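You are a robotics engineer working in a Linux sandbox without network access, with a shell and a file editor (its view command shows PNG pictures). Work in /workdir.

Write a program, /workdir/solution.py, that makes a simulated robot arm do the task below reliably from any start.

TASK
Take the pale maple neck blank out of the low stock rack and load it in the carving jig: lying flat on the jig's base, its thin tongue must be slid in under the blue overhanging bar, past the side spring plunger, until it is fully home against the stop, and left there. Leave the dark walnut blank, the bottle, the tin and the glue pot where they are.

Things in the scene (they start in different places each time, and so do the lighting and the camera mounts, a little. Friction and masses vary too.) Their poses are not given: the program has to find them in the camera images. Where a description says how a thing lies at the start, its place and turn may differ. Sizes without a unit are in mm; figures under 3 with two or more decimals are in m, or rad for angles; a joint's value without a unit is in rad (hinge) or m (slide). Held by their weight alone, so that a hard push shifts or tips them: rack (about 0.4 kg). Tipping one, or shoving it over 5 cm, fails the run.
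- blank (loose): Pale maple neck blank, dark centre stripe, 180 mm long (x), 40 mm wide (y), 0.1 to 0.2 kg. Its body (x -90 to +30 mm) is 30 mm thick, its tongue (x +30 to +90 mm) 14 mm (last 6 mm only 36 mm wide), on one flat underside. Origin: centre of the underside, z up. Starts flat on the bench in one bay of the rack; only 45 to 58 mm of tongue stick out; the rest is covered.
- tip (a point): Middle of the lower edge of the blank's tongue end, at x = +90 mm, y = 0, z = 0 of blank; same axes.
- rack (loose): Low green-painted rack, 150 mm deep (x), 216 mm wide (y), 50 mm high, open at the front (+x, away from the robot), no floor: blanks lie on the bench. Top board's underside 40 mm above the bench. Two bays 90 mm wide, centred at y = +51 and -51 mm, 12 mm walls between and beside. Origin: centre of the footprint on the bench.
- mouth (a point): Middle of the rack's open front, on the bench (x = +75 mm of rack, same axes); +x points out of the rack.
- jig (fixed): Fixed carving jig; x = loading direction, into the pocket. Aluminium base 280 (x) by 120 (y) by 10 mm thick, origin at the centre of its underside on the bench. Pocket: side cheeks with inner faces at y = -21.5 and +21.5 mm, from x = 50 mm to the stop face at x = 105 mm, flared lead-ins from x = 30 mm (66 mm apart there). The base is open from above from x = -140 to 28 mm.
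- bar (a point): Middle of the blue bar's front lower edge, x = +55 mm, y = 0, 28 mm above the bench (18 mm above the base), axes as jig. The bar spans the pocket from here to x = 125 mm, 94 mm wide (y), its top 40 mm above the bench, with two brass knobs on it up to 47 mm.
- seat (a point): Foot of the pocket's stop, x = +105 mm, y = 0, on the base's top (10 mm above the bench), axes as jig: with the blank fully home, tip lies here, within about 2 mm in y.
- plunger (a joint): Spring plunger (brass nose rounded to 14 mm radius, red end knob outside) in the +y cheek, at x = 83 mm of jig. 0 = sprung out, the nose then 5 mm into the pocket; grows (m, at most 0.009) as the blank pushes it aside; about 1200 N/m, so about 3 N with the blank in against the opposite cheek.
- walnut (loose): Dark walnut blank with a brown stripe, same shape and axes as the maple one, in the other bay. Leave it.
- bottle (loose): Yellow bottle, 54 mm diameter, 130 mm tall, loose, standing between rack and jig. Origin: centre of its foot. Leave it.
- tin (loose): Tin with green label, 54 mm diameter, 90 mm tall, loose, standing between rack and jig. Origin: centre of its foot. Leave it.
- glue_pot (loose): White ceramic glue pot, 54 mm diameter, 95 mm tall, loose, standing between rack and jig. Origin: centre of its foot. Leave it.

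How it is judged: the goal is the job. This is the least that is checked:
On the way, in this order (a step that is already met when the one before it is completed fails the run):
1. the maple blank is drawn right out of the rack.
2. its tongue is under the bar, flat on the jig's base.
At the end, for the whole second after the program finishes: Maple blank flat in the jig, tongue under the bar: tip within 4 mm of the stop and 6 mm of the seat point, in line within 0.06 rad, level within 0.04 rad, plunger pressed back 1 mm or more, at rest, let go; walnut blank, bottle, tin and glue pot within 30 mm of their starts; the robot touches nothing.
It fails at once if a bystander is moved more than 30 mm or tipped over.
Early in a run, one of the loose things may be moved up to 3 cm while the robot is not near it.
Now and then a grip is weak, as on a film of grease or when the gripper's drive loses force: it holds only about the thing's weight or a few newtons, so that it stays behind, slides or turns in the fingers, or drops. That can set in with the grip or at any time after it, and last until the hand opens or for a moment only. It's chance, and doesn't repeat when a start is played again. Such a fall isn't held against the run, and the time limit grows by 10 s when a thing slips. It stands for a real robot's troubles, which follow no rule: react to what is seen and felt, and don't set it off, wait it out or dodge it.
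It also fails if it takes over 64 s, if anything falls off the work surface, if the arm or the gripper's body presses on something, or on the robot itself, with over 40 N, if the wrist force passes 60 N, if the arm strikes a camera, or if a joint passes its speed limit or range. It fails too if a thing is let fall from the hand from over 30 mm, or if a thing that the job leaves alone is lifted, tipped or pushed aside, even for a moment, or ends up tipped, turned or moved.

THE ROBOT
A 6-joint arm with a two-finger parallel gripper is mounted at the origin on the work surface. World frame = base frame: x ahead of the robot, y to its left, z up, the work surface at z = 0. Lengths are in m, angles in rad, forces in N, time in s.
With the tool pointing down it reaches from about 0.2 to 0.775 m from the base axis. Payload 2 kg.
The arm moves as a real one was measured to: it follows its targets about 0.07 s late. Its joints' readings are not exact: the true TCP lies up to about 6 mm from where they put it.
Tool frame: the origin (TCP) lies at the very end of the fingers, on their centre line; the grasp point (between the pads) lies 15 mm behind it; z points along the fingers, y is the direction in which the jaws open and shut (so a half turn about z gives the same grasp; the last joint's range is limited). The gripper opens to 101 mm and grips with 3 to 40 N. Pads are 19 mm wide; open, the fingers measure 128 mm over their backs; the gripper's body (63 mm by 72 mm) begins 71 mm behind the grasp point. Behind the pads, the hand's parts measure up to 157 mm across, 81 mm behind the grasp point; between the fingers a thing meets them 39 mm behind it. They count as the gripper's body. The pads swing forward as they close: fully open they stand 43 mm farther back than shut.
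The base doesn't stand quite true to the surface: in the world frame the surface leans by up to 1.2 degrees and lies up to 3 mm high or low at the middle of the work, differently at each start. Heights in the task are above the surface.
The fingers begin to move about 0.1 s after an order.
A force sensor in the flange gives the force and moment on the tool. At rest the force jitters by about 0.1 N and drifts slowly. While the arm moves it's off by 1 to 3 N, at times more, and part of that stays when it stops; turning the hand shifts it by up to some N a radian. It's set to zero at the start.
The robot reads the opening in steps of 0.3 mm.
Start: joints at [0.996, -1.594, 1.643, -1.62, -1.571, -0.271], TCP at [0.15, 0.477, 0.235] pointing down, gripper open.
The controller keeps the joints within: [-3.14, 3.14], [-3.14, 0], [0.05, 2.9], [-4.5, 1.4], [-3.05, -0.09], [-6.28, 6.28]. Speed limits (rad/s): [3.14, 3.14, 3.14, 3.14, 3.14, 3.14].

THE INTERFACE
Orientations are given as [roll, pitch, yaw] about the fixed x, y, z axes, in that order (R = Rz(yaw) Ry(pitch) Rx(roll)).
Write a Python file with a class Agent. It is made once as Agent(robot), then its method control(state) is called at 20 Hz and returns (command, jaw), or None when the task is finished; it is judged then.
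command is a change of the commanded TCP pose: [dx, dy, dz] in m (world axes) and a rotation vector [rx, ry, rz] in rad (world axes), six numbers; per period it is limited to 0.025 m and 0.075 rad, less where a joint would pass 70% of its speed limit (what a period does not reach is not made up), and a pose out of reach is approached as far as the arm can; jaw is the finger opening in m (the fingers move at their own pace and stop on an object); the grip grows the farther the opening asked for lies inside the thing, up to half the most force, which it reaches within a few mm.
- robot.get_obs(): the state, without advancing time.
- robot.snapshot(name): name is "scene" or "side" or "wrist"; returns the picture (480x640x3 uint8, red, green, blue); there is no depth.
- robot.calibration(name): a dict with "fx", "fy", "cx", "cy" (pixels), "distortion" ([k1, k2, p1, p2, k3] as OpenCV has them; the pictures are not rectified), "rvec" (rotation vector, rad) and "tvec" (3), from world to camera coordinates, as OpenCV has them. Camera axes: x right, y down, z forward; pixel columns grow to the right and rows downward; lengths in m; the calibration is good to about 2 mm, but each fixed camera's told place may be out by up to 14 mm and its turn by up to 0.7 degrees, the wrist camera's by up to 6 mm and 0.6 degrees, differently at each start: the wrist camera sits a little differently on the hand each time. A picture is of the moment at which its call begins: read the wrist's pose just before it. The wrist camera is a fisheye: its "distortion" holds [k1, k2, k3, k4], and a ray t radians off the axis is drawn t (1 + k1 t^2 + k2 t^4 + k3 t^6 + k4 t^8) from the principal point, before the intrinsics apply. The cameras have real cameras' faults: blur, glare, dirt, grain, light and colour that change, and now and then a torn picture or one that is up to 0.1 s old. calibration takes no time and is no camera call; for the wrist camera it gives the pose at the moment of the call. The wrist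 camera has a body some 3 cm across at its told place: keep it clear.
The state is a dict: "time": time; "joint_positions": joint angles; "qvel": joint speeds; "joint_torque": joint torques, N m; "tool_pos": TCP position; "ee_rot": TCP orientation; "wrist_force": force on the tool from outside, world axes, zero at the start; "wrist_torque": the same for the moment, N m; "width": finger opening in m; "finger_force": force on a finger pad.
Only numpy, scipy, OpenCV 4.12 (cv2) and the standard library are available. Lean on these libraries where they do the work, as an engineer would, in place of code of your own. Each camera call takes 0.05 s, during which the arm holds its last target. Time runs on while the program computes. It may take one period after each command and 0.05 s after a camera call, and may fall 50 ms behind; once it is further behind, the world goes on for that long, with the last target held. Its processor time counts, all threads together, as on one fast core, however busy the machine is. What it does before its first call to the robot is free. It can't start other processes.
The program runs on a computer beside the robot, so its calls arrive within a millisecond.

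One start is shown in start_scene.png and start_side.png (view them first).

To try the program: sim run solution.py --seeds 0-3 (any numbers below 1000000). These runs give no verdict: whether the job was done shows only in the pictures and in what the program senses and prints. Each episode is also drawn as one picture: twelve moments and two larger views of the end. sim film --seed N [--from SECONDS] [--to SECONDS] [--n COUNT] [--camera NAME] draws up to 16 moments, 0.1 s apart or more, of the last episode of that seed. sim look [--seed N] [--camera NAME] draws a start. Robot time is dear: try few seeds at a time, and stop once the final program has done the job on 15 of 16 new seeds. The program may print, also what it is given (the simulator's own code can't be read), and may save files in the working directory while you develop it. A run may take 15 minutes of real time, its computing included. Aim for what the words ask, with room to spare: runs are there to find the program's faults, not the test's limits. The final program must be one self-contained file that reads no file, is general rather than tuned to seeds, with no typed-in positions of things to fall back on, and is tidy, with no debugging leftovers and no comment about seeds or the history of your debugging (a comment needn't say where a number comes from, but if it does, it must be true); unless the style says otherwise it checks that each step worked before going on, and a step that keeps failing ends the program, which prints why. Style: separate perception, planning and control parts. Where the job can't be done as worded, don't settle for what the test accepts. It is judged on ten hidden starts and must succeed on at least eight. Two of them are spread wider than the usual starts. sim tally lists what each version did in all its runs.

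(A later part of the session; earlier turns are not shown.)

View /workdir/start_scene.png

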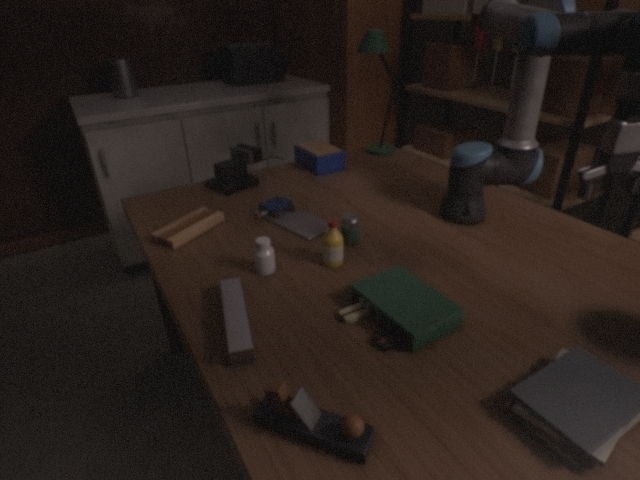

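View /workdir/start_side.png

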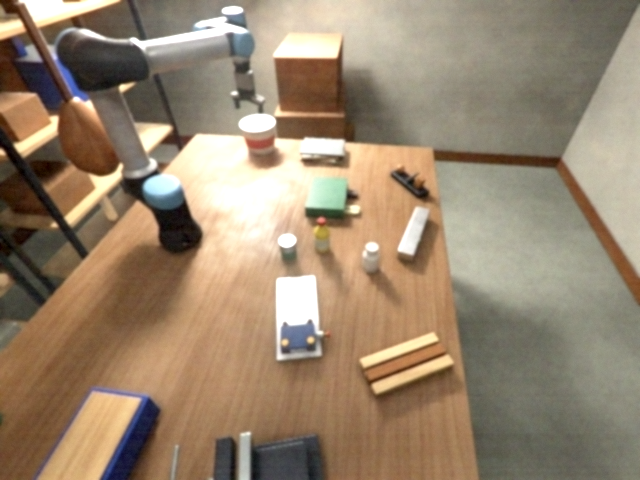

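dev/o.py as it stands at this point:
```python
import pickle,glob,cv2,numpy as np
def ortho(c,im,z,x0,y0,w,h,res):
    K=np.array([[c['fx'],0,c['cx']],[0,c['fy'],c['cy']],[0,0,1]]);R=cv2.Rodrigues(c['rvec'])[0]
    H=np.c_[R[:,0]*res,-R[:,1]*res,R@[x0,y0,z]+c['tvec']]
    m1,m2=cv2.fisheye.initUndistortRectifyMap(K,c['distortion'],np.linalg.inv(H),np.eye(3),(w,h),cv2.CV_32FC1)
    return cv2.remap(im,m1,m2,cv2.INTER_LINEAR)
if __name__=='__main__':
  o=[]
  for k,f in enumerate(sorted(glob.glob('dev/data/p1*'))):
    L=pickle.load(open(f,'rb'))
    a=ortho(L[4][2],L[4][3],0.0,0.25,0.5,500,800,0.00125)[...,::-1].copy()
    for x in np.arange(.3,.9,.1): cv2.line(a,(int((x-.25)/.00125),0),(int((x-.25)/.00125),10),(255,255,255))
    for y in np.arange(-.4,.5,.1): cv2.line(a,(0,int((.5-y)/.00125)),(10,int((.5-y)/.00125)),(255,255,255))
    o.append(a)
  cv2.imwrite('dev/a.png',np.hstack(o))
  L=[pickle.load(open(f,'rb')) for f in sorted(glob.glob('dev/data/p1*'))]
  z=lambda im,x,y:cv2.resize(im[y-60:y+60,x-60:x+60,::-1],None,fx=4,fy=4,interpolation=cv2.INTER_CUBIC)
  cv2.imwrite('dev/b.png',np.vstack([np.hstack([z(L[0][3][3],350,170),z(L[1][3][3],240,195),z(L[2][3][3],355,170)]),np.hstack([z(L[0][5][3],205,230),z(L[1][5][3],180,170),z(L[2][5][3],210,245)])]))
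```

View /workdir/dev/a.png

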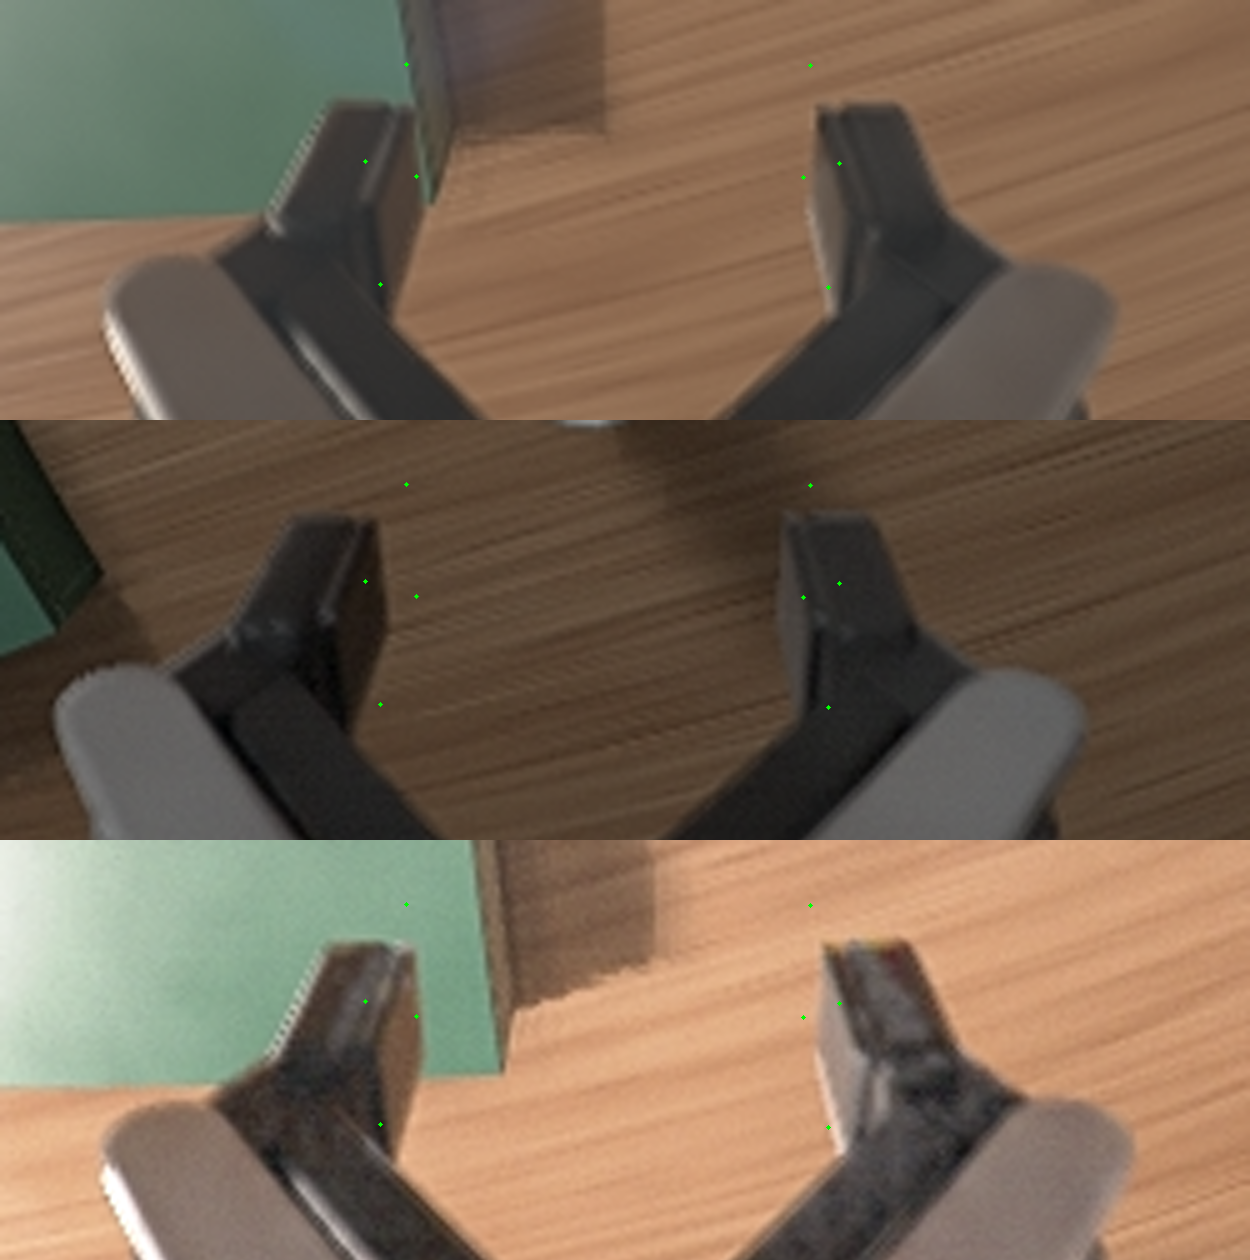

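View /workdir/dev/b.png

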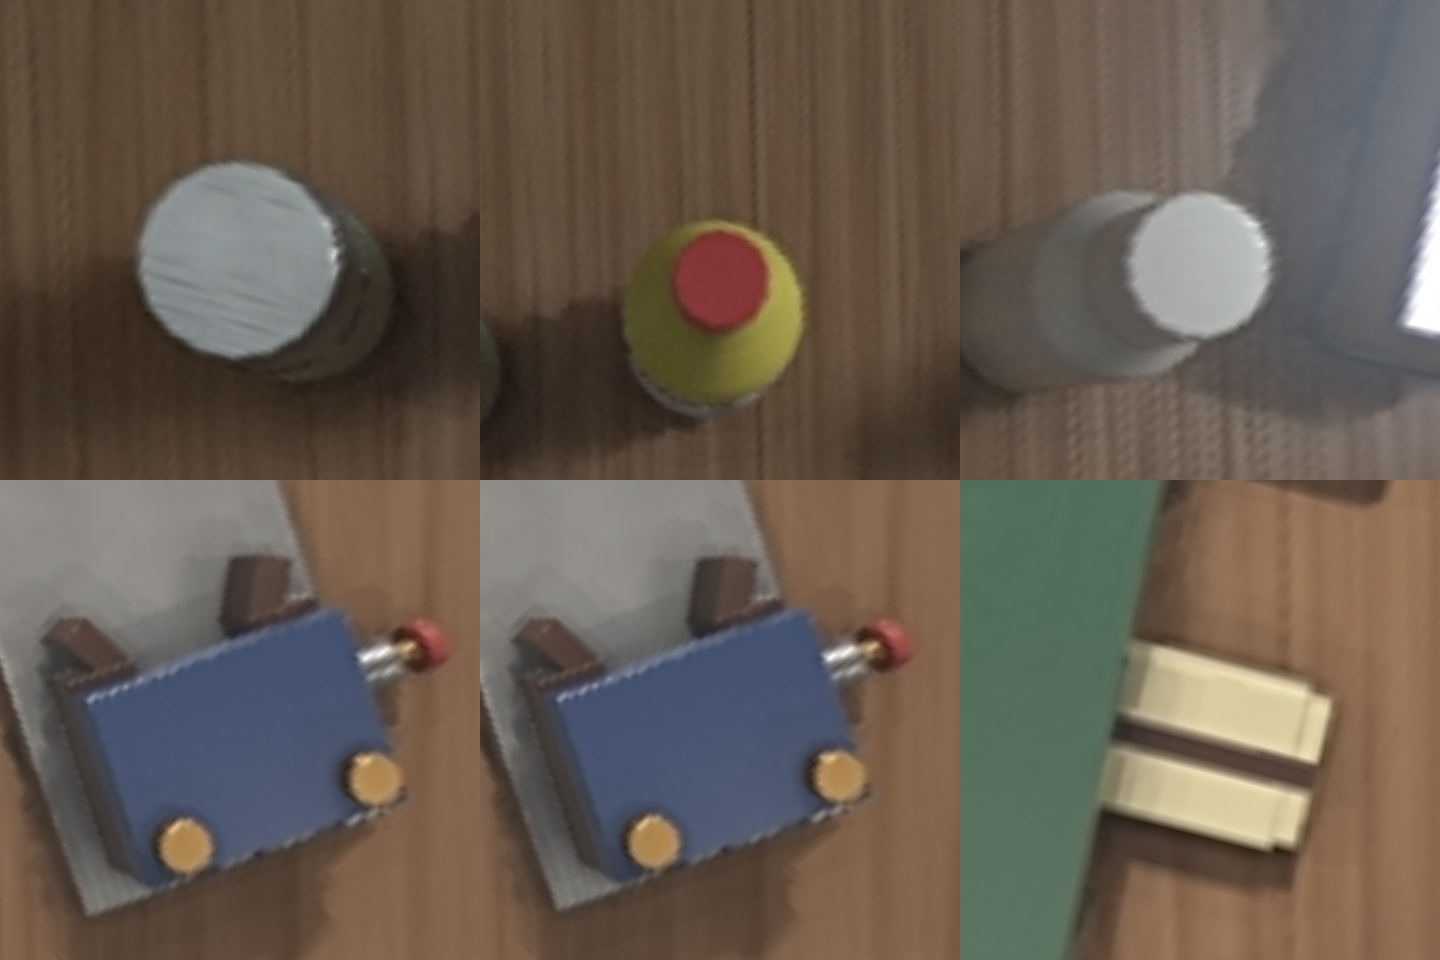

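```bash
cd /workdir; cat > dev/probe2.py <<'E'
import numpy as np
class Agent:
    def __init__(s, robot): s.r=robot; s.g=s.run(); s.z=0.235
    def dz(s,d,T,jaw):
        n=int(T*20);u0=0
        for i in range(1,n+1):
            t=i/n;u=t*t*(3-2*t); yield np.r_[0,0,d*(u-u0),0,0,0],jaw; u0=u
        s.z+=d
    def run(s):
        n=18
        for i in range(n): yield np.r_[.03/n,-.08/n,0,0,0,0],0.
        yield from s.dz(-.215,1.2,0.)
        for w in (0.,.04,.056,.07):
            for i in range(8): yield np.zeros(6),w
            f0=s.st['wrist_force'].copy(); log=[]
            while s.st['wrist_force'][2]-f0[2]<3 and s.z>-.04:
                s.z-=.0005; yield np.r_[0,0,-.0005,0,0,0],w
                log.append((s.z*1e3,s.st['tool_pos'][2]*1e3,s.st['wrist_force'][2]-f0[2]))
            for i in range(5):
                yield np.zeros(6),w
                log.append((s.z*1e3,s.st['tool_pos'][2]*1e3,s.st['wrist_force'][2]-f0[2]))
            print(w,s.st['width'],s.st['finger_force'],np.round(log[-10:],2).tolist(),'noise',np.std([l[2] for l in log[:-8]]))
            yield from s.dz(.004,.2,w)
    def control(s,st): s.st=st; return next(s.g,None)
E
sim run dev/probe2.py --seeds 3
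```

```text
seed 3: ran (12.6 s)
  peaks (forces smoothed over 0.04 s; joint_speed as a share of its limit): {'wrist_N': 26.87, 'joint_speed': 0.24}
  printed:
    0.0 0.0 8.814946166440905 [[-9.0, -8.4, 0.19], [-9.5, -8.89, 0.32], [-10.0, -9.41, -0.11], [-10.5, -9.91, -0.14], [-11.0, -10.39, 4.26], [-11.0, -10.56, 20.71], [-11.0, -10.55, 19.0], [-11.0, -10.55, 18.09], [-11.0, -10.53, 17.57], [-11.0, -10.54, 17.34]] noise 0.33588928468968066
    0.04 0.040194 11.4860823150957 [[-14.0, -13.4, -0.25], [-14.5, -13.9, 0.23], [-15.0, -14.41, 0.07], [-15.5, -14.89, -0.18], [-16.0, -15.32, 14.52], [-16.0, -15.42, 25.52], [-16.0, -15.43, 24.43], [-16.0, -15.41, 23.18], [-16.0, -15.41, 22.61], [-16.0, -15.41, 22.73]] noise 0.2744446283311922
    0.056 0.056144 11.646474654553458 [[-18.5, -17.91, 0.44], [-19.0, -18.4, 0.36], [-19.5, -18.9, 0.67], [-20.0, -19.4, 0.44], [-20.5, -19.8, 15.71], [-20.5, -19.94, 26.56], [-20.5, -19.91, 25.36], [-20.5, -19.92, 23.91], [-20.5, -19.91, 23.83], [-20.5, -19.9, 23.83]] noise 0.1631136543391619
    0.07 0.07018 9.495114342716988 [[-24.0, -23.41, -0.54], [-24.5, -23.9, -0.21], [-25.0, -24.4, -0.45], [-25.5, -24.89, 0.07], [-26.0, -25.37, 9.16], [-26.0, -25.54, 21.63], [-26.0, -25.55, 20.68], [-26.0, -25.53, 19.69], [-26.0, -25.52, 19.39], [-26.0, -25.53, 19.24]] noise 0.2673189397222278
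seed 3 drawn, picture: /workdir/pics/film_4_3.png
1 run
```

```bash
cd /workdir; cat > solution.py <<'E'
"""Draw the maple blank out of the rack and load it in the carving jig.

Perception  finds things in wrist pictures: a template search in top-down views, then a fit of model edges.
Planning    chooses the next step, the grasps and the carrying path from what perception found.
Control     moves the arm (generators yielding one command per period) and runs the look-decide-act loop.

Poses are 4x4 matrices. A station is (x, y, z, yaw) of the TCP with the tool pointing down; the hand frame
sits there with z up and x towards the wrist camera. Units are m, rad, N and s.
"""
from collections import namedtuple

import cv2
import numpy as np
from scipy.optimize import least_squares
from scipy.spatial.transform import Rotation

cv2.setNumThreads(1)

# ======================================================================================================
# Geometry
# ======================================================================================================

# Boxes are (x0, x1, y0, y1, z0, z1) in the frame of their thing.
BLANK = (-0.090, 0.090, -0.020, 0.020, 0.0, 0.030)
RACK = (-0.075, 0.075, -0.108, 0.108, 0.0, 0.050)
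BASE = (-0.140, 0.140, -0.060, 0.060, 0.0, 0.010)
BAR = (0.055, 0.125, -0.047, 0.047, 0.028, 0.040)
POCKET = (0.028, 0.128, -0.050, 0.085, 0.010, 0.047)  # bar, cheeks, lead-ins, knobs and plunger
TIP_X, SHOULDER_X, BALANCE_X = 0.090, 0.030, -0.013   # along the blank
TONGUE_TOP, BODY_TOP, STRIPE_HALF = 0.014, 0.030, 0.0035
MOUTH_X, BAY_Y = 0.075, 0.051                         # of the rack
BASE_TOP, CHEEK_X, STOP_X = 0.010, 0.050, 0.105       # of the jig
BYSTANDER_RADIUS = 0.027


def pose(x=0.0, y=0.0, z=0.0, yaw=0.0):
    c, s = np.cos(yaw), np.sin(yaw)
    return np.array([[c, -s, 0, x], [s, c, 0, y], [0, 0, 1, z], [0, 0, 0, 1.0]])


def rigid(translation, rotvec):
    out = pose(*translation)
    out[:3, :3] = Rotation.from_rotvec(np.array(rotvec, float)).as_matrix()
    return out


def place(frame, points):
    return np.asarray(points, float) @ frame[:3, :3].T + frame[:3, 3]


def relative(frame, thing):
    return np.linalg.inv(frame) @ thing


def yaw_of(frame):
    return np.arctan2(frame[1, 0], frame[0, 0])


def tilt_of(frame):
    return np.arccos(min(1.0, frame[2, 2]))


def station_of(frame):
    return np.r_[frame[:3, 3], yaw_of(frame)]


def levelled(frame):
    return pose(*station_of(frame))


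def outline(box, z=0.0, count=8):
    """Points round a box's footprint at height z."""
    x0, x1, y0, y1 = box[:4]
    corners = np.array([[x0, y0, z], [x1, y0, z], [x1, y1, z], [x0, y1, z]])
    return np.linspace(corners, np.roll(corners, -1, 0), count, endpoint=False).reshape(-1, 3)


def box_distance(x, y, box):
    """Distance in plan from points to a box's footprint, negative inside."""
    dx, dy = np.maximum(box[0] - x, x - box[1]), np.maximum(box[2] - y, y - box[3])
    return np.hypot(np.maximum(dx, 0), np.maximum(dy, 0)) + np.minimum(np.maximum(dx, dy), 0)


def setback(opening):
    """How far the fingertips stand behind the TCP at an opening."""
    return np.interp(opening, [0, 0.040, 0.056, 0.070, 0.101], [0, 0.0048, 0.0093, 0.015, 0.043])


def hand_boxes(opening):
    """Fingertips, knuckles and body, in the hand frame."""
    tips, half = setback(opening), opening / 2
    return [(-0.012, 0.012, -half - 0.015, half + 0.015, tips, tips + 0.030),
            (-0.016, 0.016, -half - 0.030, half + 0.030, tips + 0.030, 0.100),
            (-0.036, 0.036, -0.040, 0.040, 0.080, 0.160)]


# ======================================================================================================
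# Perception
# ======================================================================================================

# Colour features: weights on log (R, G, B). Those that sum to zero ignore shadows and exposure.
GREEN, BLUE, RED = (-1, 1, 0), (-1, 0, 1), (1, -1, 0)
MAPLE, DARK = (-1, 2.6, -1), (0, -1, 0)

# An edge runs from a to b with more of its feature on the left. It is seen at height top, or at height
# bottom when the camera faces the side below it.
Edge = namedtuple("Edge", "a b top bottom feature")
Top = namedtuple("Top", "height radius feature")
Fit = namedtuple("Fit", "pose support")


def both_sides(x0, x1, half, top, bottom, feature):
    return [Edge((x0, -half), (x1, -half), top, bottom, feature), Edge((x1, half), (x0, half), top, bottom, feature)]


def across(x, y0, y1, top, bottom, feature):
    return [Edge((x, y0), (x, y1), top, bottom, feature)]


RACK_EDGES = (both_sides(-0.072, 0.072, 0.108, 0.050, 0.0, GREEN)
              + across(0.075, -0.105, 0.105, 0.050, 0.040, GREEN) + across(-0.075, 0.105, -0.105, 0.050, 0.0, GREEN))
JIG_EDGES = (both_sides(-0.137, 0.040, 0.060, 0.010, 0.0, BLUE) + across(-0.140, 0.057, -0.057, 0.010, 0.0, BLUE)
             + both_sides(0.057, 0.100, 0.047, 0.040, 0.028, BLUE) + across(0.055, 0.045, -0.045, 0.040, 0.028, BLUE)
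             + across(0.125, -0.020, 0.020, 0.040, 0.028, BLUE))
BLANK_EDGES = (both_sides(-0.088, 0.028, STRIPE_HALF, BODY_TOP, BODY_TOP, DARK)
               + both_sides(0.038, 0.088, STRIPE_HALF, TONGUE_TOP, TONGUE_TOP, DARK)
               + both_sides(-0.088, 0.028, 0.020, BODY_TOP, BODY_TOP, MAPLE)
               + both_sides(0.038, 0.082, 0.020, TONGUE_TOP, TONGUE_TOP, MAPLE)
               + across(0.090, -0.016, -0.006, TONGUE_TOP, TONGUE_TOP, MAPLE)
               + across(0.090, 0.006, 0.016, TONGUE_TOP, TONGUE_TOP, MAPLE)
               + across(-0.090, 0.018, 0.006, BODY_TOP, BODY_TOP, MAPLE)
               + across(-0.090, -0.006, -0.018, BODY_TOP, BODY_TOP, MAPLE))
TOPS = {"bottle": Top(0.130, 0.012, RED), "glue pot": Top(0.095, 0.018, BLUE), "tin": Top(0.090, 0.025, BLUE)}

# How far a fit may stray from its guess, along and about the thing's own axes.
RESTING = (0.02, 0.02, 0.006, 0.008, 0.008, 0.2)
ON_KNOWN_LEVEL = (0.02, 0.02, 0.001, 0.005, 0.005, 0.2)
ANY_TILT = (0.02, 0.02, 0.010, 0.03, 0.15, 0.2)
GOOD_SUPPORT = 0.55


class View:
    """One wrist picture with the hand's pose and the camera's place on the hand."""

    def __init__(self, picture, calibration, state, correction):
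        self.log = np.log(picture.astype(np.float32) + 8)
        self.matrix = np.array([[calibration["fx"], 0, calibration["cx"]],
                                [0, calibration["fy"], calibration["cy"]], [0, 0, 1.0]])
        self.distortion = np.array(calibration["distortion"], float)
        self.hand = pose(*state["tool_pos"], state["ee_rot"][2])
        self.opening = state["width"]
        self.camera = np.linalg.inv(rigid(calibration["tvec"], calibration["rvec"]))
        self.shift(correction)

    def shift(self, correction):
        """Move the camera by a correction given in the hand frame."""
        self.camera[:3, 3] += self.hand[:3, :3] @ correction
        self.free = np.ones(self.log.shape[:2], np.uint8)
        half, tips = self.opening / 2, setback(self.opening)
        parts = [(-0.030, 0.024, -0.042, 0.042, 0.085, 0.150)]
        for s in (-1, 1):
            parts += [(-0.011, 0.009, s * (half - 0.001), s * (half + 0.015), tips, tips + 0.040),
                      (-0.016, 0.012, s * (half + 0.002), s * (half + 0.031), tips + 0.042, tips + 0.062),
                      (-0.016, 0.012, s * 0.008, s * (half + 0.020), tips + 0.055, 0.100)]
        self.free = self.mask([(self.hand, part) for part in parts])

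    def project(self, points):
        local = place(np.linalg.inv(self.camera), points).reshape(1, -1, 3)
        local[..., 2] = np.maximum(local[..., 2], 1e-3)
        return cv2.fisheye.projectPoints(local, np.zeros(3), np.zeros(3), self.matrix, self.distortion)[0][0]

    def rays(self, pixels):
        flat = cv2.fisheye.undistortPoints(pixels[None].astype(float), self.matrix, self.distortion)[0]
        return np.c_[flat, np.ones(len(flat))] @ self.camera[:3, :3].T

    def mask(self, covers):
        """1 where neither the hand nor any (pose, box) of covers is in the way."""
        mask = self.free.copy()
        for frame, box in covers:
            pixels = self.project(place(frame, np.r_[outline(box, box[4]), outline(box, box[5])]))
            cv2.fillConvexPoly(mask, cv2.convexHull(np.int32(np.round(pixels))), 0)
        return mask

    def rectify(self, plane, half_size, step, covers=()):
        """The picture on a square of a frame's xy plane (columns along x, rows along y), and its valid part."""
        n = int(round(half_size / step))
        local = relative(self.camera, plane @ pose(-n * step, -n * step))
        to_ray = np.c_[local[:3, :2] * step, local[:3, 3]]
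        maps = cv2.fisheye.initUndistortRectifyMap(self.matrix, self.distortion, np.linalg.inv(to_ray), np.eye(3),
                                                   (2 * n + 1, 2 * n + 1), cv2.CV_32FC1)
        return (cv2.remap(self.log, *maps, cv2.INTER_LINEAR, borderMode=cv2.BORDER_REPLICATE),
                cv2.remap(self.mask(covers), *maps, cv2.INTER_NEAREST) > 0)


def pictures_agree(first, second):
    """False if one of two pictures of a still scene is torn or stale."""
    a, b = (cv2.resize(p[..., 1], (160, 120), interpolation=cv2.INTER_AREA).astype(np.float32) for p in (first, second))
    change = np.abs(a / a.mean() - b / b.mean()).mean(axis=1)
    return np.sort(change)[-4] < 0.05


def feature_map(image, valid, feature):
    """A colour feature measured from that of the bench, which fills most of any view."""
    value = image @ np.float32(feature)
    return value - np.median(value[valid]) if valid.any() else value * 0


def camera_side_error(views):
    """The camera's sideways misplacement on the hand, from the mirror symmetry of the two fingers."""
    step, margin = 0.0005, 40
    upright = rigid((0.007, 0, 0.045), (0, -np.pi / 2, 0))  # the fingers' front faces; rows along the hand's y
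    edges = []
    for view in views:
        image = view.rectify(view.hand @ upright, 0.080, step)[0][:, 90:230]
        edges.append(np.linalg.norm(cv2.Sobel(cv2.GaussianBlur(image, (0, 0), 1), -1, 0, 1), axis=2))
    edges = np.sqrt(np.min(edges, axis=0))
    score = cv2.matchTemplate(edges, edges[::-1][margin:-margin].copy(), cv2.TM_CCOEFF_NORMED)
    return (margin - int(score.argmax())) * step / 2


def template(patches, yaw, step):
    """Zero outside weighted boxes, which are turned by yaw and painted in order."""
    n = int(max(np.hypot(max(-b[0], b[1]), max(-b[2], b[3])) for b, _ in patches) / step) + 1
    out = np.zeros((2 * n + 1, 2 * n + 1), np.float32)
    for box, weight in patches:
        corners = place(pose(yaw=yaw), outline(box, count=1))[:, :2] / step + n
        cv2.fillConvexPoly(out, np.int32(np.round(corners * 16)), weight, shift=4)
    return out


def grown(box, by):
    return (box[0] - by, box[1] + by, box[2] - by, box[3] + by)


def best_match(layers, centre, step, yaws, radius=np.inf):
    """The pose, near centre, at which the (map, patches) layers together match best, and its score."""
    n = len(layers[0][0]) // 2
    grid = (np.arange(2 * n + 1) - n) * step
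    outside = np.hypot(grid, grid[:, None]) > radius
    best = (-np.inf, centre)
    for yaw in yaws:
        score = sum(cv2.filter2D(image, -1, template(patches, yaw, step), borderType=cv2.BORDER_CONSTANT)
                    for image, patches in layers)
        score[outside] = -np.inf
        row, column = np.unravel_index(score.argmax(), score.shape)
        if score[row, column] > best[0]:
            best = (score[row, column], centre @ pose(grid[column], grid[row], 0, yaw))
    return best[1], best[0] * step ** 2


def edge_hits(view, edges, frame, mask, reach):
    """Search across the projected edges for their colour steps, up to reach pixels away.

    Returns the model's points, the normals of the planes through the camera and the edge as found,
    and whether a clear step was found at all.
    """
    eye = place(np.linalg.inv(frame), view.camera[:3, 3])
    rows = []
    for edge in edges:
        a, b = np.array(edge.a), np.array(edge.b)
        length = np.linalg.norm(b - a)
        along = (b - a) / length
        facing = (eye[:2] - a) @ (along[1], -along[0]) > 0
        xy = np.linspace(a, b, max(4, int(length / 0.004)))
        rest = np.r_[edge.bottom if facing else edge.top, along, 0, edge.feature]
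        rows.append(np.c_[xy, np.tile(rest, (len(xy), 1))])
    points, along, features = np.split(np.vstack(rows), 3, axis=1)
    pixels = view.project(place(frame, points))
    tangent = view.project(place(frame, points + 1e-3 * along)) - pixels
    tangent /= np.linalg.norm(tangent, axis=1, keepdims=True) + 1e-9
    inward = np.c_[tangent[:, 1], -tangent[:, 0]]
    offsets = np.arange(-reach - 1, reach + 1.1, 0.5)
    lines = np.float32(pixels[:, None] + offsets[:, None] * inward[:, None])
    seen = cv2.remap(mask, lines, None, cv2.INTER_NEAREST).all(axis=1)
    colours = sum(cv2.remap(view.log, np.float32(lines + side * tangent[:, None]), None, cv2.INTER_LINEAR)
                  for side in (-1, 0, 1)) / 3
    profile = np.einsum("nkc,nc->nk", colours, features)
    rise, offsets = profile[:, 4:] - profile[:, :-4], offsets[2:-2]
    peak = (rise * np.exp(-0.3 * (offsets / reach) ** 2)).argmax(axis=1)
    strength = rise[np.arange(len(rise)), peak]
    weights = np.maximum(rise - 0.6 * strength[:, None], 1e-9) * (np.abs(offsets - offsets[peak, None]) <= 1.5)
    found = pixels + ((weights @ offsets) / weights.sum(axis=1))[:, None] * inward
    normals = np.cross(view.rays(found), along @ frame[:3, :3].T)
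    normals /= np.linalg.norm(normals, axis=1, keepdims=True)
    return points[seen], normals[seen], strength[seen] > 0.06


def fit_edges(views, edges, guess, freedom, covers=(), reaches=(7, 4, 2.5, 2.5)):
    """Refine a pose on the model's edges. Support is the share of the visible edges found in their place."""
    masks = [view.mask(covers) for view in views]
    change, support = np.zeros(6), 0.0
    for reach in reaches:
        frame = guess @ rigid(change[:3], change[3:])
        errors, slopes, visible = [], [], 0
        for view, mask in zip(views, masks):
            points, normals, clear = edge_hits(view, edges, frame, mask, reach)
            visible += len(points)
            sight = place(frame, points[clear]) - view.camera[:3, 3]
            scaled = normals[clear] * view.matrix[0, 0] / np.linalg.norm(sight, axis=1, keepdims=True)
            errors.append((scaled * sight).sum(axis=1))
            slopes.append(np.c_[scaled @ guess[:3, :3], np.cross(points[clear], scaled @ frame[:3, :3])])
        errors, slopes = np.concatenate(errors), np.vstack(slopes)
        if len(errors) < 20:
            return Fit(guess, 0.0)
        # The prior is split into many small terms so that the robust loss leaves it quadratic.
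        prior = np.tile(np.diag(0.2 / np.array(freedom)), (25, 1))
        matrix, target = np.r_[slopes, prior], np.r_[slopes @ change - errors, np.zeros(len(prior))]
        result = least_squares(lambda x: matrix @ x - target, change, lambda x: matrix.copy(), loss="cauchy",
                               f_scale=reach / 4, x_scale=freedom, max_nfev=12)
        change, support = result.x, np.sum(np.abs(result.fun[:len(errors)]) < 1.2) / visible
    return Fit(guess @ rigid(change[:3], change[3:]), support)


def merged_map(views, plane, half_size, step, feature, low, high):
    """A clipped colour feature on a plane, averaged over the views that see each place."""
    total = count = 0
    for view in views:
        image, valid = view.rectify(plane, half_size, step)
        total = total + np.clip(feature_map(image, valid, feature), low, high) * valid
        count = count + valid
    return np.float32(total / np.maximum(count, 1))


def find_rack(views, centre, half_size):
    step = 0.005
    green = merged_map(views, centre @ pose(z=RACK[5]), half_size, step, (-1, 1.6, -0.6), 0, 0.3)
    guess, _ = best_match([(green, [(grown(RACK, 0.025), -0.7), (RACK, 1)])], centre, step, np.arange(0, np.pi, 0.1))
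    if guess[:2, 0] @ guess[:2, 3] < 0:  # the open front faces away from the robot
        guess = guess @ pose(yaw=np.pi)
    return fit_edges(views, RACK_EDGES, guess, RESTING, reaches=(12, 7, 4, 2.5))


def find_jig(views, centre, half_size):
    step = 0.006
    bar = merged_map(views, centre @ pose(z=BAR[5]), half_size, step, BLUE, 0.7, 1.1) - 0.7
    base = merged_map(views, centre @ pose(z=BASE_TOP), half_size, step, BLUE, 0, 0.4)
    layers = [(np.maximum(bar, 0), [(grown(BAR, 0.015), -2), (BAR, 4)]), (base, [(grown(BASE, 0.025), -1), (BASE, 1)])]
    guess, _ = best_match(layers, centre, step, np.arange(-np.pi, np.pi, 0.12))
    return fit_edges(views, JIG_EDGES, guess, RESTING, reaches=(12, 7, 4, 2.5))


def find_blank(view, centre, radius, turn, covers, freedom):
    """Search for the maple blank within radius and turn of the pose centre."""
    step = 0.002
    layers = []
    for top, x0, x1, ends in ((BODY_TOP, -TIP_X, SHOULDER_X, (0.01, 0)), (TONGUE_TOP, SHOULDER_X, TIP_X, (0, 0.01))):
        image, valid = view.rectify(centre @ pose(z=top), radius + 0.11, step, covers)
        pale = np.clip(feature_map(image, valid, MAPLE) / 0.2 - 1, -1, 1)
        light = image[..., 1]
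        stripe = np.clip((cv2.morphologyEx(light, cv2.MORPH_BLACKHAT, np.ones((7, 7))) - 0.2) / 0.4, -0.5, 1)
        layers += [(np.float32(pale * valid), [((x0 - ends[0], x1 + ends[1], -0.027, 0.027), -0.5),
                                               ((x0, x1, -0.019, 0.019), 1), ((x0, x1, -0.004, 0.004), 0)]),
                   (np.float32(stripe * valid), [((x0, x1, -0.002, 0.002), 4)])]
    count = int(turn / 0.06)
    guess, _ = best_match(layers, centre, step, np.linspace(-turn, turn, 2 * count + 1), radius)
    return fit_edges([view], BLANK_EDGES, guess, freedom, covers)


def find_top(views, top, centre, radius, taken=()):
    """The foot of the bystander with this round top, within radius of centre, and how much of its rim shows."""
    step = 0.002
    n = int(top.radius / step) + 3
    y, x = np.mgrid[-n:n + 1, -n:n + 1] * step
    ring = np.exp(-0.5 * ((np.hypot(x, y) - top.radius) / 0.0012) ** 2)
    ring, twice = ring / ring.sum(), 2 * np.arctan2(y, x)
    disc = np.float32(np.hypot(x, y) < 0.7 * top.radius)
    total = 0
    for view in views:
        image, valid = view.rectify(pose(*centre) @ pose(z=top.height), radius + 0.035, step)
        gx, gy = cv2.Sobel(image, -1, 1, 0), cv2.Sobel(image, -1, 0, 1)
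        xx, yy, xy = (gx * gx).sum(axis=2), (gy * gy).sum(axis=2), (gx * gy).sum(axis=2)
        scale = valid / (xx + yy + np.float32(0.1))
        rim = (cv2.filter2D((xx - yy) * scale, -1, ring * np.cos(twice))
               + cv2.filter2D(2 * xy * scale, -1, ring * np.sin(twice)))
        colour = cv2.filter2D(feature_map(image, valid, top.feature), -1, disc / disc.sum())
        total = total + rim * np.clip(colour / 0.25, 0, 1) / len(views)
    total = cv2.GaussianBlur(total, (0, 0), 0.8)
    grid = (np.arange(len(total)) - len(total) // 2) * step
    total[np.hypot(grid, grid[:, None]) > radius] = 0
    for other in taken:
        total[np.hypot(centre[0] + grid - other[0], centre[1] + grid[:, None] - other[1]) < 0.05] = 0
    row, column = np.unravel_index(total.argmax(), total.shape)
    return np.array(centre) + (grid[column], grid[row], 0), total[row, column]
E
cat > dev/t1.py <<'E'
import sys,glob,pickle,time; sys.path.insert(0,'.')
from solution import *
np.set_printoptions(precision=4,suppress=True)
def draw(im,v,edges,T,col,k=2):
    for e in edges:
        P=np.linspace(np.r_[e.a,e.top],np.r_[e.b,e.top],8); q=v.project(place(T,P))
        cv2.polylines(im,[np.int32((q+.5)*k*16-8)],False,col,1,cv2.LINE_AA,4)
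if __name__=='__main__':
  o=[]
  for f in sorted(glob.glob('dev/data/p1*')):
    L=pickle.load(open(f,'rb'))
    V=[View(l[3],l[2],l[1],np.zeros(3)) for l in L[3:6]]
    e=camera_side_error(V[1:2]); print('side',e,camera_side_error(V[:1]))
    for v in V: v.shift(np.array([0,e,0]))
    print('after',camera_side_error(V[1:2]))
    t=time.process_time();r=find_rack(V[:2],pose(.5,0),.55);print('rack',station_of(r.pose),r.support,time.process_time()-t)
    t=time.process_time();j=find_jig(V[:2],pose(.5,0),.55);print('jig',station_of(j.pose),j.support,time.process_time()-t)
    for v in V:
        a=fit_edges([v],JIG_EDGES,j.pose,RESTING);print('  ',station_of(a.pose),a.support)
    t=time.process_time();b=find_blank(V[0],levelled(r.pose)@pose(.036),.085,.13,[(r.pose,RACK)],ON_KNOWN_LEVEL);print('blank',station_of(relative(r.pose,b.pose)),b.support,time.process_time()-t)
    taken=[];c=(r.pose[:3,3]+j.pose[:3,3])/2
    for n,top in TOPS.items():
        t=time.process_time();p,s=find_top(V[:2],top,c,.3,taken);taken.append(p);print(n,p,s,time.process_time()-t,'next',find_top(V[:2],top,c,.3,taken)[1],[find_top([v],top,p,.04) for v in V[:2]])
    row=[]
    for v,l in zip(V[:2],L[3:]):
        im=l[3][...,::-1].copy(); im[v.free==0]//=2; im=cv2.resize(im,None,fx=2,fy=2)
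        draw(im,v,RACK_EDGES,r.pose,(0,0,255));draw(im,v,JIG_EDGES,j.pose,(0,0,255));draw(im,v,BLANK_EDGES,b.pose,(255,0,0))
        for p,top in zip(taken,TOPS.values()): cv2.circle(im,tuple(np.int32(v.project([p+[0,0,top.height]])[0]*2)),4,(255,0,255),-1)
        row.append(im[:750,200:1100])
    o.append(np.hstack(row))
  cv2.imwrite('dev/a.png',np.vstack(o))
E
OMP_NUM_THREADS=1 python3 dev/t1.py
```

View /workdir/dev/a.png

```text
side 0.0015 0.00175
after 0.0
rack [ 0.4085  0.1937 -0.0021 -0.202 ] 0.710691823899371 0.19289292299999983
jig [ 0.5843 -0.1707 -0.0095 -1.2298] 0.8125 0.39653708200000004
   [ 0.5886 -0.1776 -0.0088 -1.2332] 0.9642857142857143
   [ 0.5832 -0.1704 -0.0076 -1.2286] 1.0
   [ 0.597  -0.1681 -0.0183 -1.2424] 0.9017857142857143
blank [ 0.0337 -0.0494  0.0003 -0.0471] 0.8043478260869565 0.11151665699999991
bottle [ 0.4044 -0.0365 -0.0058] 0.58825153 0.10362139300000006 next 0.01799941 [(array([ 0.4044, -0.0385, -0.0058]), np.float32(0.54532504)), (array([ 0.4024, -0.0345, -0.0058]), np.float32(0.7078732))]
glue pot [ 0.4984  0.0215 -0.0058] 0.54712206 0.09618749599999976 next 0.3200852 [(array([ 0.5004,  0.0215, -0.0058]), np.float32(0.64178956)), (array([ 0.4964,  0.0255, -0.0058]), np.float32(0.6631263))]
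tin [ 0.6904  0.0095 -0.0058] 0.60792786 0.11173614799999987 next 0.23135538 [(array([ 0.6924,  0.0095, -0.0058]), np.float32(0.7447468)), (array([ 0.6864,  0.0115, -0.0058]), np.float32(0.7538646))]
side -0.00375 -0.00275
after 0.0
rack [0.4092 0.3611 0.0005 0.1213] 0.5949367088607594 0.20632110300000006
jig [ 0.5871 -0.2725 -0.0027 -1.8326] 0.6488095238095238 0.4046780660000002
   [ 0.5926 -0.2839 -0.0122 -1.8383] 1.0
   [ 0.586  -0.2742 -0.0086 -1.843 ] 1.0
   [ 0.5922 -0.2731 -0.0076 -1.8406] 0.8988095238095238
blank [ 0.0375 -0.0617 -0.0004 -0.0142] 1.0 0.13861332599999976
bottle [ 0.5062  0.0223 -0.0011] 0.5255815 0.11163526499999987 next 0.04906966 [(array([ 0.5102,  0.0223, -0.0011]), np.float32(0.6654274)), (array([ 0.5042,  0.0223, -0.0011]), np.float32(0.7705978))]
glue pot [ 0.6822  0.0223 -0.0011] 0.583477 0.11126047300000019 next 0.34318575 [(array([ 0.6862,  0.0243, -0.0011]), np.float32(0.80625546)), (array([ 0.6802,  0.0203, -0.0011]), np.float32(0.5861758))]
tin [ 0.4062  0.0103 -0.0011] 0.63761616 0.11488278699999999 next 0.24918497 [(array([ 0.4082,  0.0103, -0.0011]), np.float32(0.7573899)), (array([ 0.4022,  0.0123, -0.0011]), np.float32(0.80650926))]
side 0.0022500000000000003 0.0025
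after 0.0
rack [ 0.3986  0.1723  0.0043 -0.2293] 0.7044025157232704 0.1993201029999998
jig [ 0.593  -0.1267 -0.0021 -1.3037] 0.5982142857142857 0.43764811800000025
   [ 0.5993 -0.1327 -0.0066 -1.3042] 1.0
   [ 0.5926 -0.1267 -0.0023 -1.3045] 1.0
   [ 0.6038 -0.129  -0.0062 -1.3207] 1.0
blank [ 0.0372 -0.0454  0.0015  0.0336] 0.88 0.11503341700000025
bottle [ 0.4618 -0.0932  0.0011] 0.4900158 0.09569431100000081 next 0.02964119 [(array([ 0.4658, -0.0912,  0.0011]), np.float32(0.5371645)), (array([ 0.4598, -0.0932,  0.0011]), np.float32(0.71617013))]
glue pot [0.6918 0.0408 0.0011] 0.5794825 0.1048614170000004 next 0.33238676 [(array([0.6938, 0.0408, 0.0011]), np.float32(0.62240404)), (array([0.6898, 0.0408, 0.0011]), np.float32(0.6624456))]
tin [ 0.4058 -0.0272  0.0011] 0.6450847 0.09584508699999983 next 0.24149299 [(array([ 0.4078, -0.0272,  0.0011]), np.float32(0.74380255)), (array([ 0.4018, -0.0272,  0.0011]), np.float32(0.8140381))]
```

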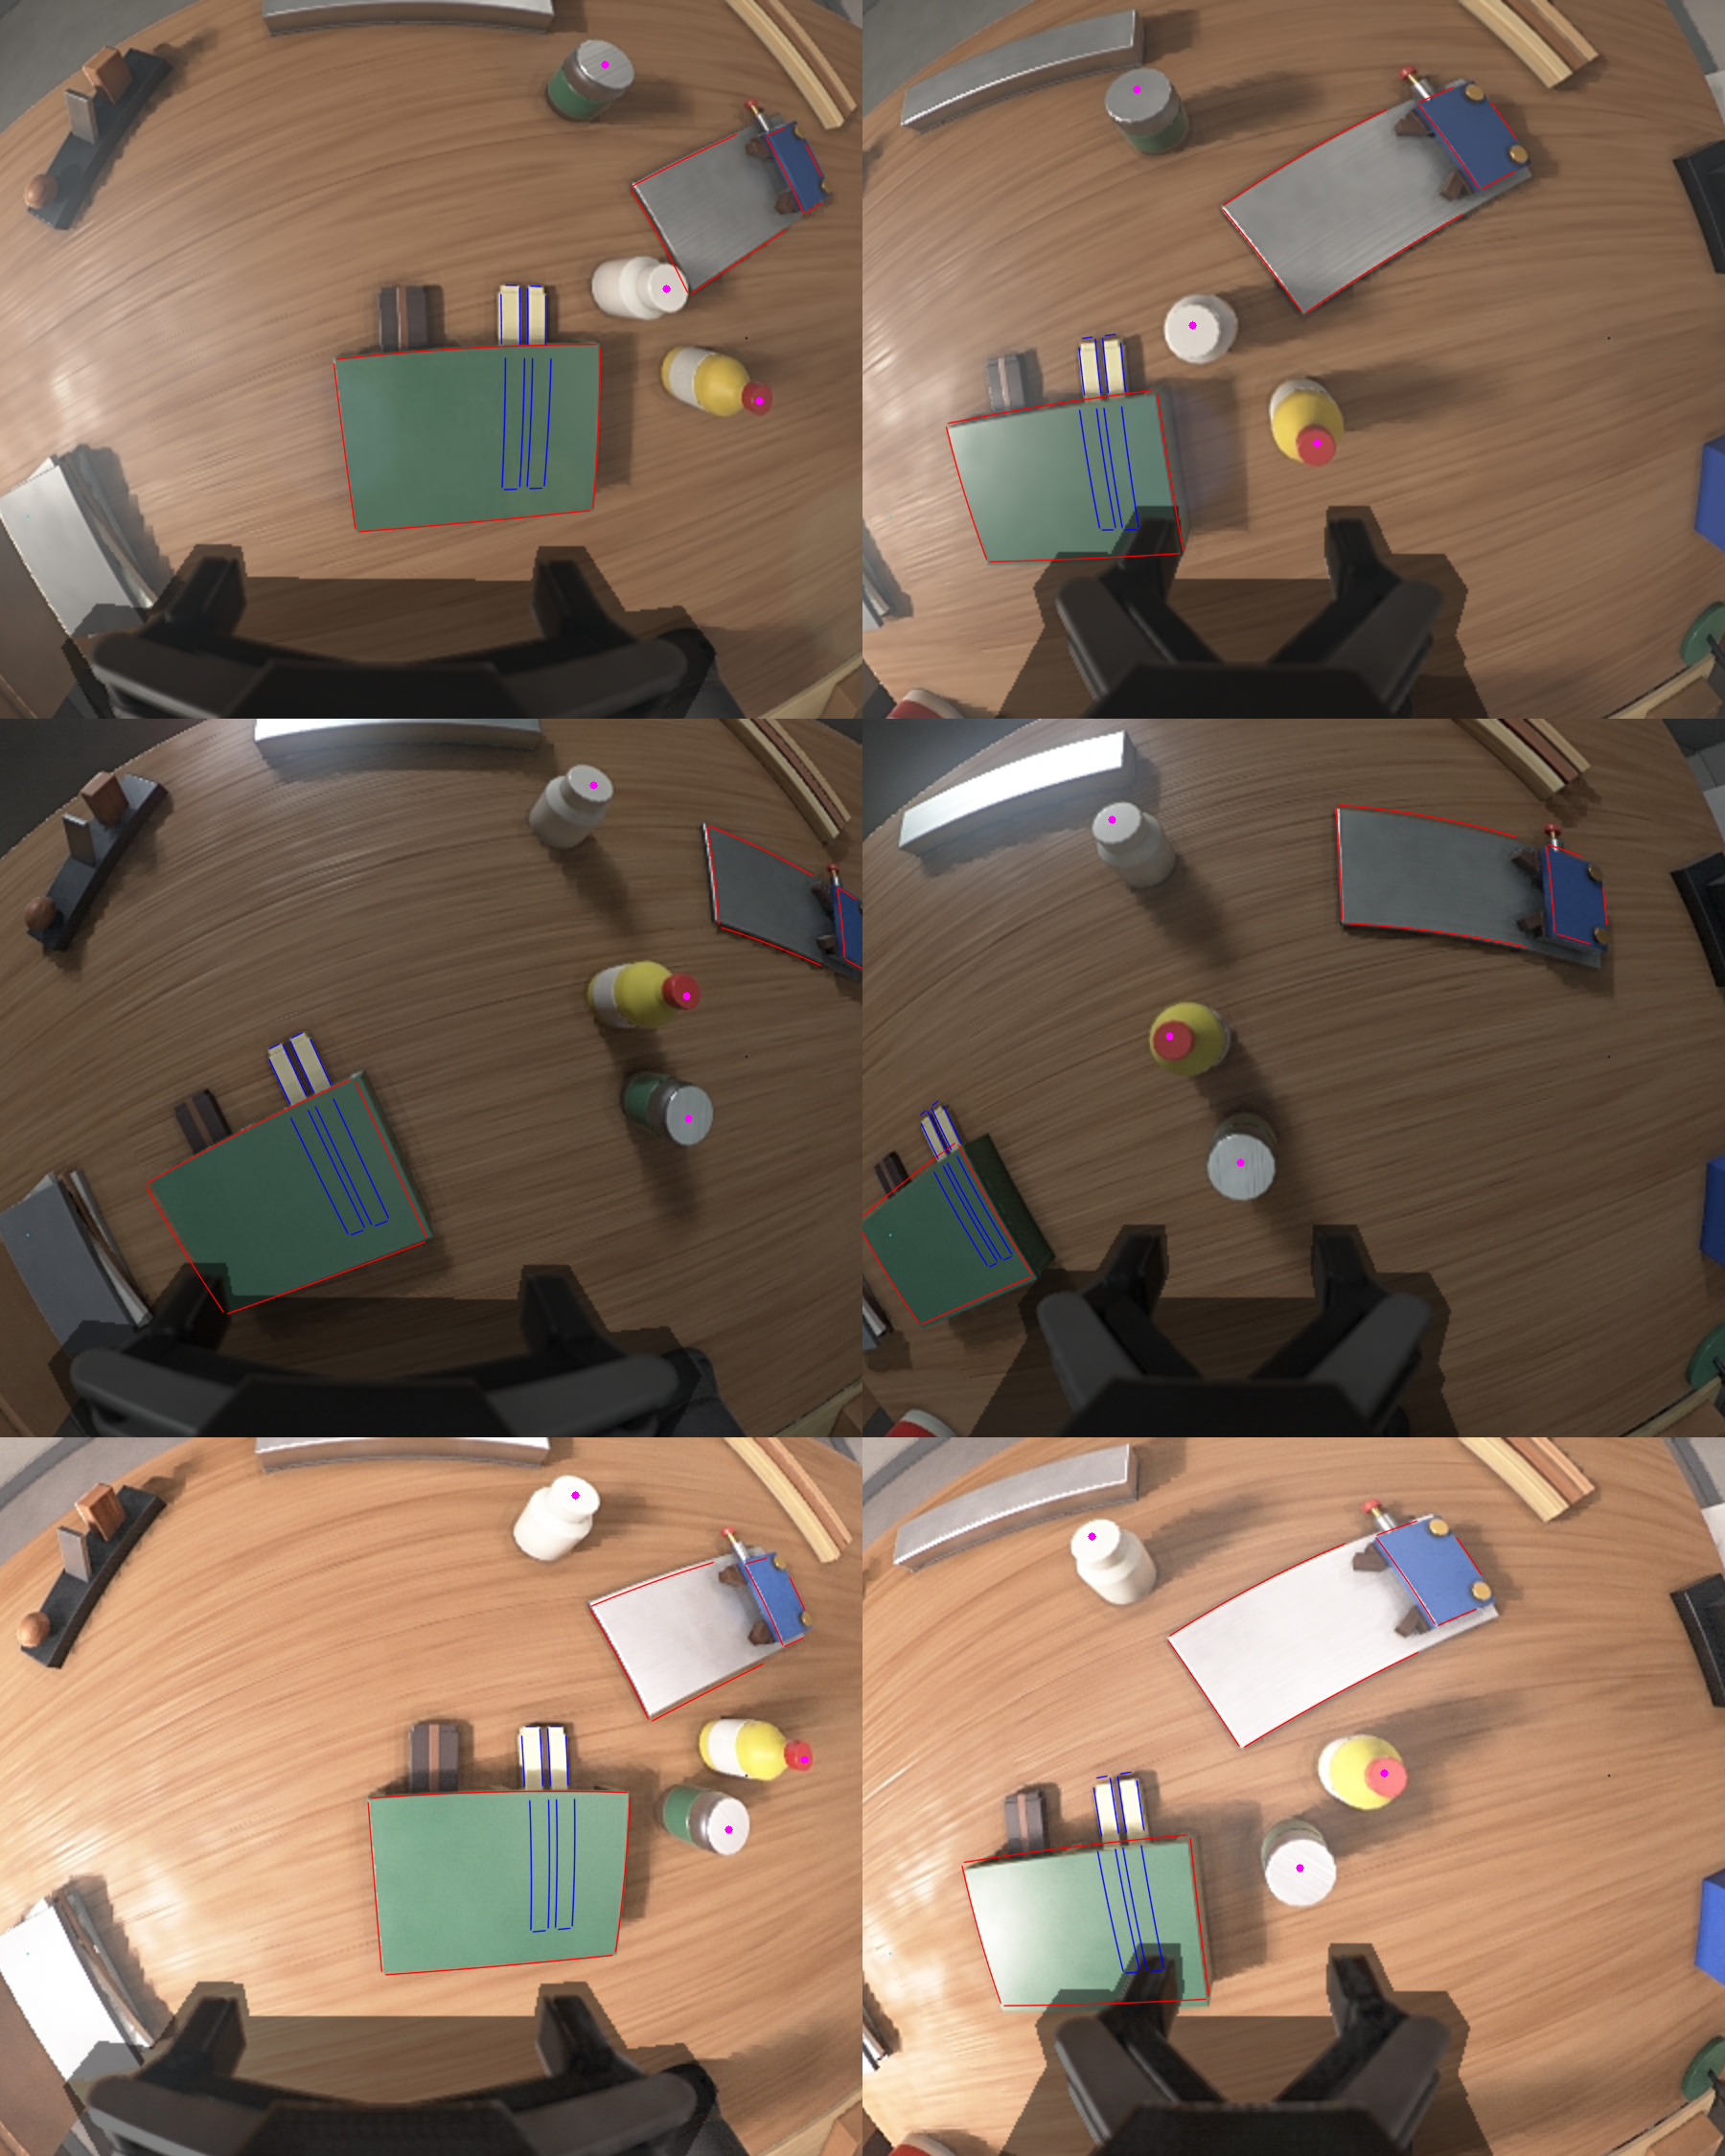

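```bash
cd /workdir; cat > dev/t2.py <<'E'
import sys,glob,pickle,time,itertools; sys.path.insert(0,'.')
from solution import *
np.set_printoptions(precision=4,suppress=True,linewidth=150)
sift=cv2.SIFT_create(contrastThreshold=0.01)
for f in sorted(glob.glob('dev/data/p1*')):
    L=pickle.load(open(f,'rb'))[2:6]
    V=[View(l[3],l[2],l[1],np.zeros(3)) for l in L]
    F=[]
    for v in V:
        im,va=v.rectify(pose(.5,.05,.02),.5,.0015); g=cv2.normalize(im[...,1],None,0,255,cv2.NORM_MINMAX).astype(np.uint8)
        k,d=sift.detectAndCompute(g,va.astype(np.uint8)); p=np.array([q.pt for q in k]); P=np.c_[(p-333)*.0015+[.5,.05],np.full(len(p),.02)]
        F.append((P,v.project(P),d))
    M=[]
    for i,j in itertools.combinations(range(4),2):
        m=[a for a,b in cv2.BFMatcher().knnMatch(F[i][2],F[j][2],k=2) if a.distance<.75*b.distance and np.linalg.norm(F[i][0][a.queryIdx]-F[j][0][a.trainIdx])<.06]
        M.append((i,j,F[i][1][[a.queryIdx for a in m]],F[j][1][[a.trainIdx for a in m]]))
    print([len(m[2]) for m in M])
    C=[v.camera.copy() for v in V]; K=V[0].matrix.copy()
    def res(x,sig):
        for v,c in zip(V,C):
            v.camera=v.hand@pose(*x[3:6])@np.linalg.inv(v.hand)@c; v.camera[:3,:3]=v.hand[:3,:3]@Rotation.from_rotvec(x[:3]).as_matrix()@v.hand[:3,:3].T@c[:3,:3]
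            v.matrix=K+[[x[6],0,x[7]],[0,x[6],x[8]],[0,0,0]]
        o=[]
        for i,j,a,b in M:
            if len(a)<2: continue
            ra,rb=V[i].rays(a),V[j].rays(b); ra/=np.linalg.norm(ra,axis=1)[:,None]; rb/=np.linalg.norm(rb,axis=1)[:,None]
            n=np.cross(ra,V[j].camera[:3,3]-V[i].camera[:3,3]); n/=np.linalg.norm(n,axis=1)[:,None]
            o.append((n*rb).sum(1)*246)
        return np.r_[np.concatenate(o),x/sig*.3]
    for sig in ([.03]*3+[.01]*3+[.01]*3,[.03]*3+[.01]*3+[10]*3):
        sig=np.array(sig); r=least_squares(res,np.zeros(9),args=(sig,),loss='soft_l1',f_scale=.5,x_scale=sig)
        print(r.x,np.median(abs(res(np.zeros(9),sig))),np.median(abs(r.fun)))
E
python3 dev/t2.py
```

```text
[1, 1, 2, 28, 3, 15]
[-0.0107  0.0062 -0.0195  0.0889  0.0755  0.     -0.0002 -0.0002 -0.    ] 1.634159271258287 0.5524153717278754
[ 0.0151 -0.0059 -0.0279  0.0892  0.0772  0.     -2.4367 -7.2445 -4.2208] 1.634159271258287 0.49959527912347756
[4, 7, 4, 70, 13, 40]
[ 0.     -0.0023 -0.023  -0.0016 -0.0112 -0.      0.0016 -0.0001 -0.0002] 2.8167091381734006 0.4567575494952416
[-0.0021  0.0145 -0.0235  0.0006 -0.0102  0.      2.5302  0.0167  3.8656] 2.8167091381734006 0.4073284720790603
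[8, 4, 0, 38, 4, 13]
[-0.0028 -0.0126 -0.0259 -0.0052 -0.0059  0.      0.0008  0.0004 -0.0002] 2.462486292194235 0.4924528256393697
[-0.0314  0.0084 -0.0198 -0.0057 -0.0067 -0.      3.6655  6.8694  6.0779] 2.462486292194235 0.5168097847626378
```

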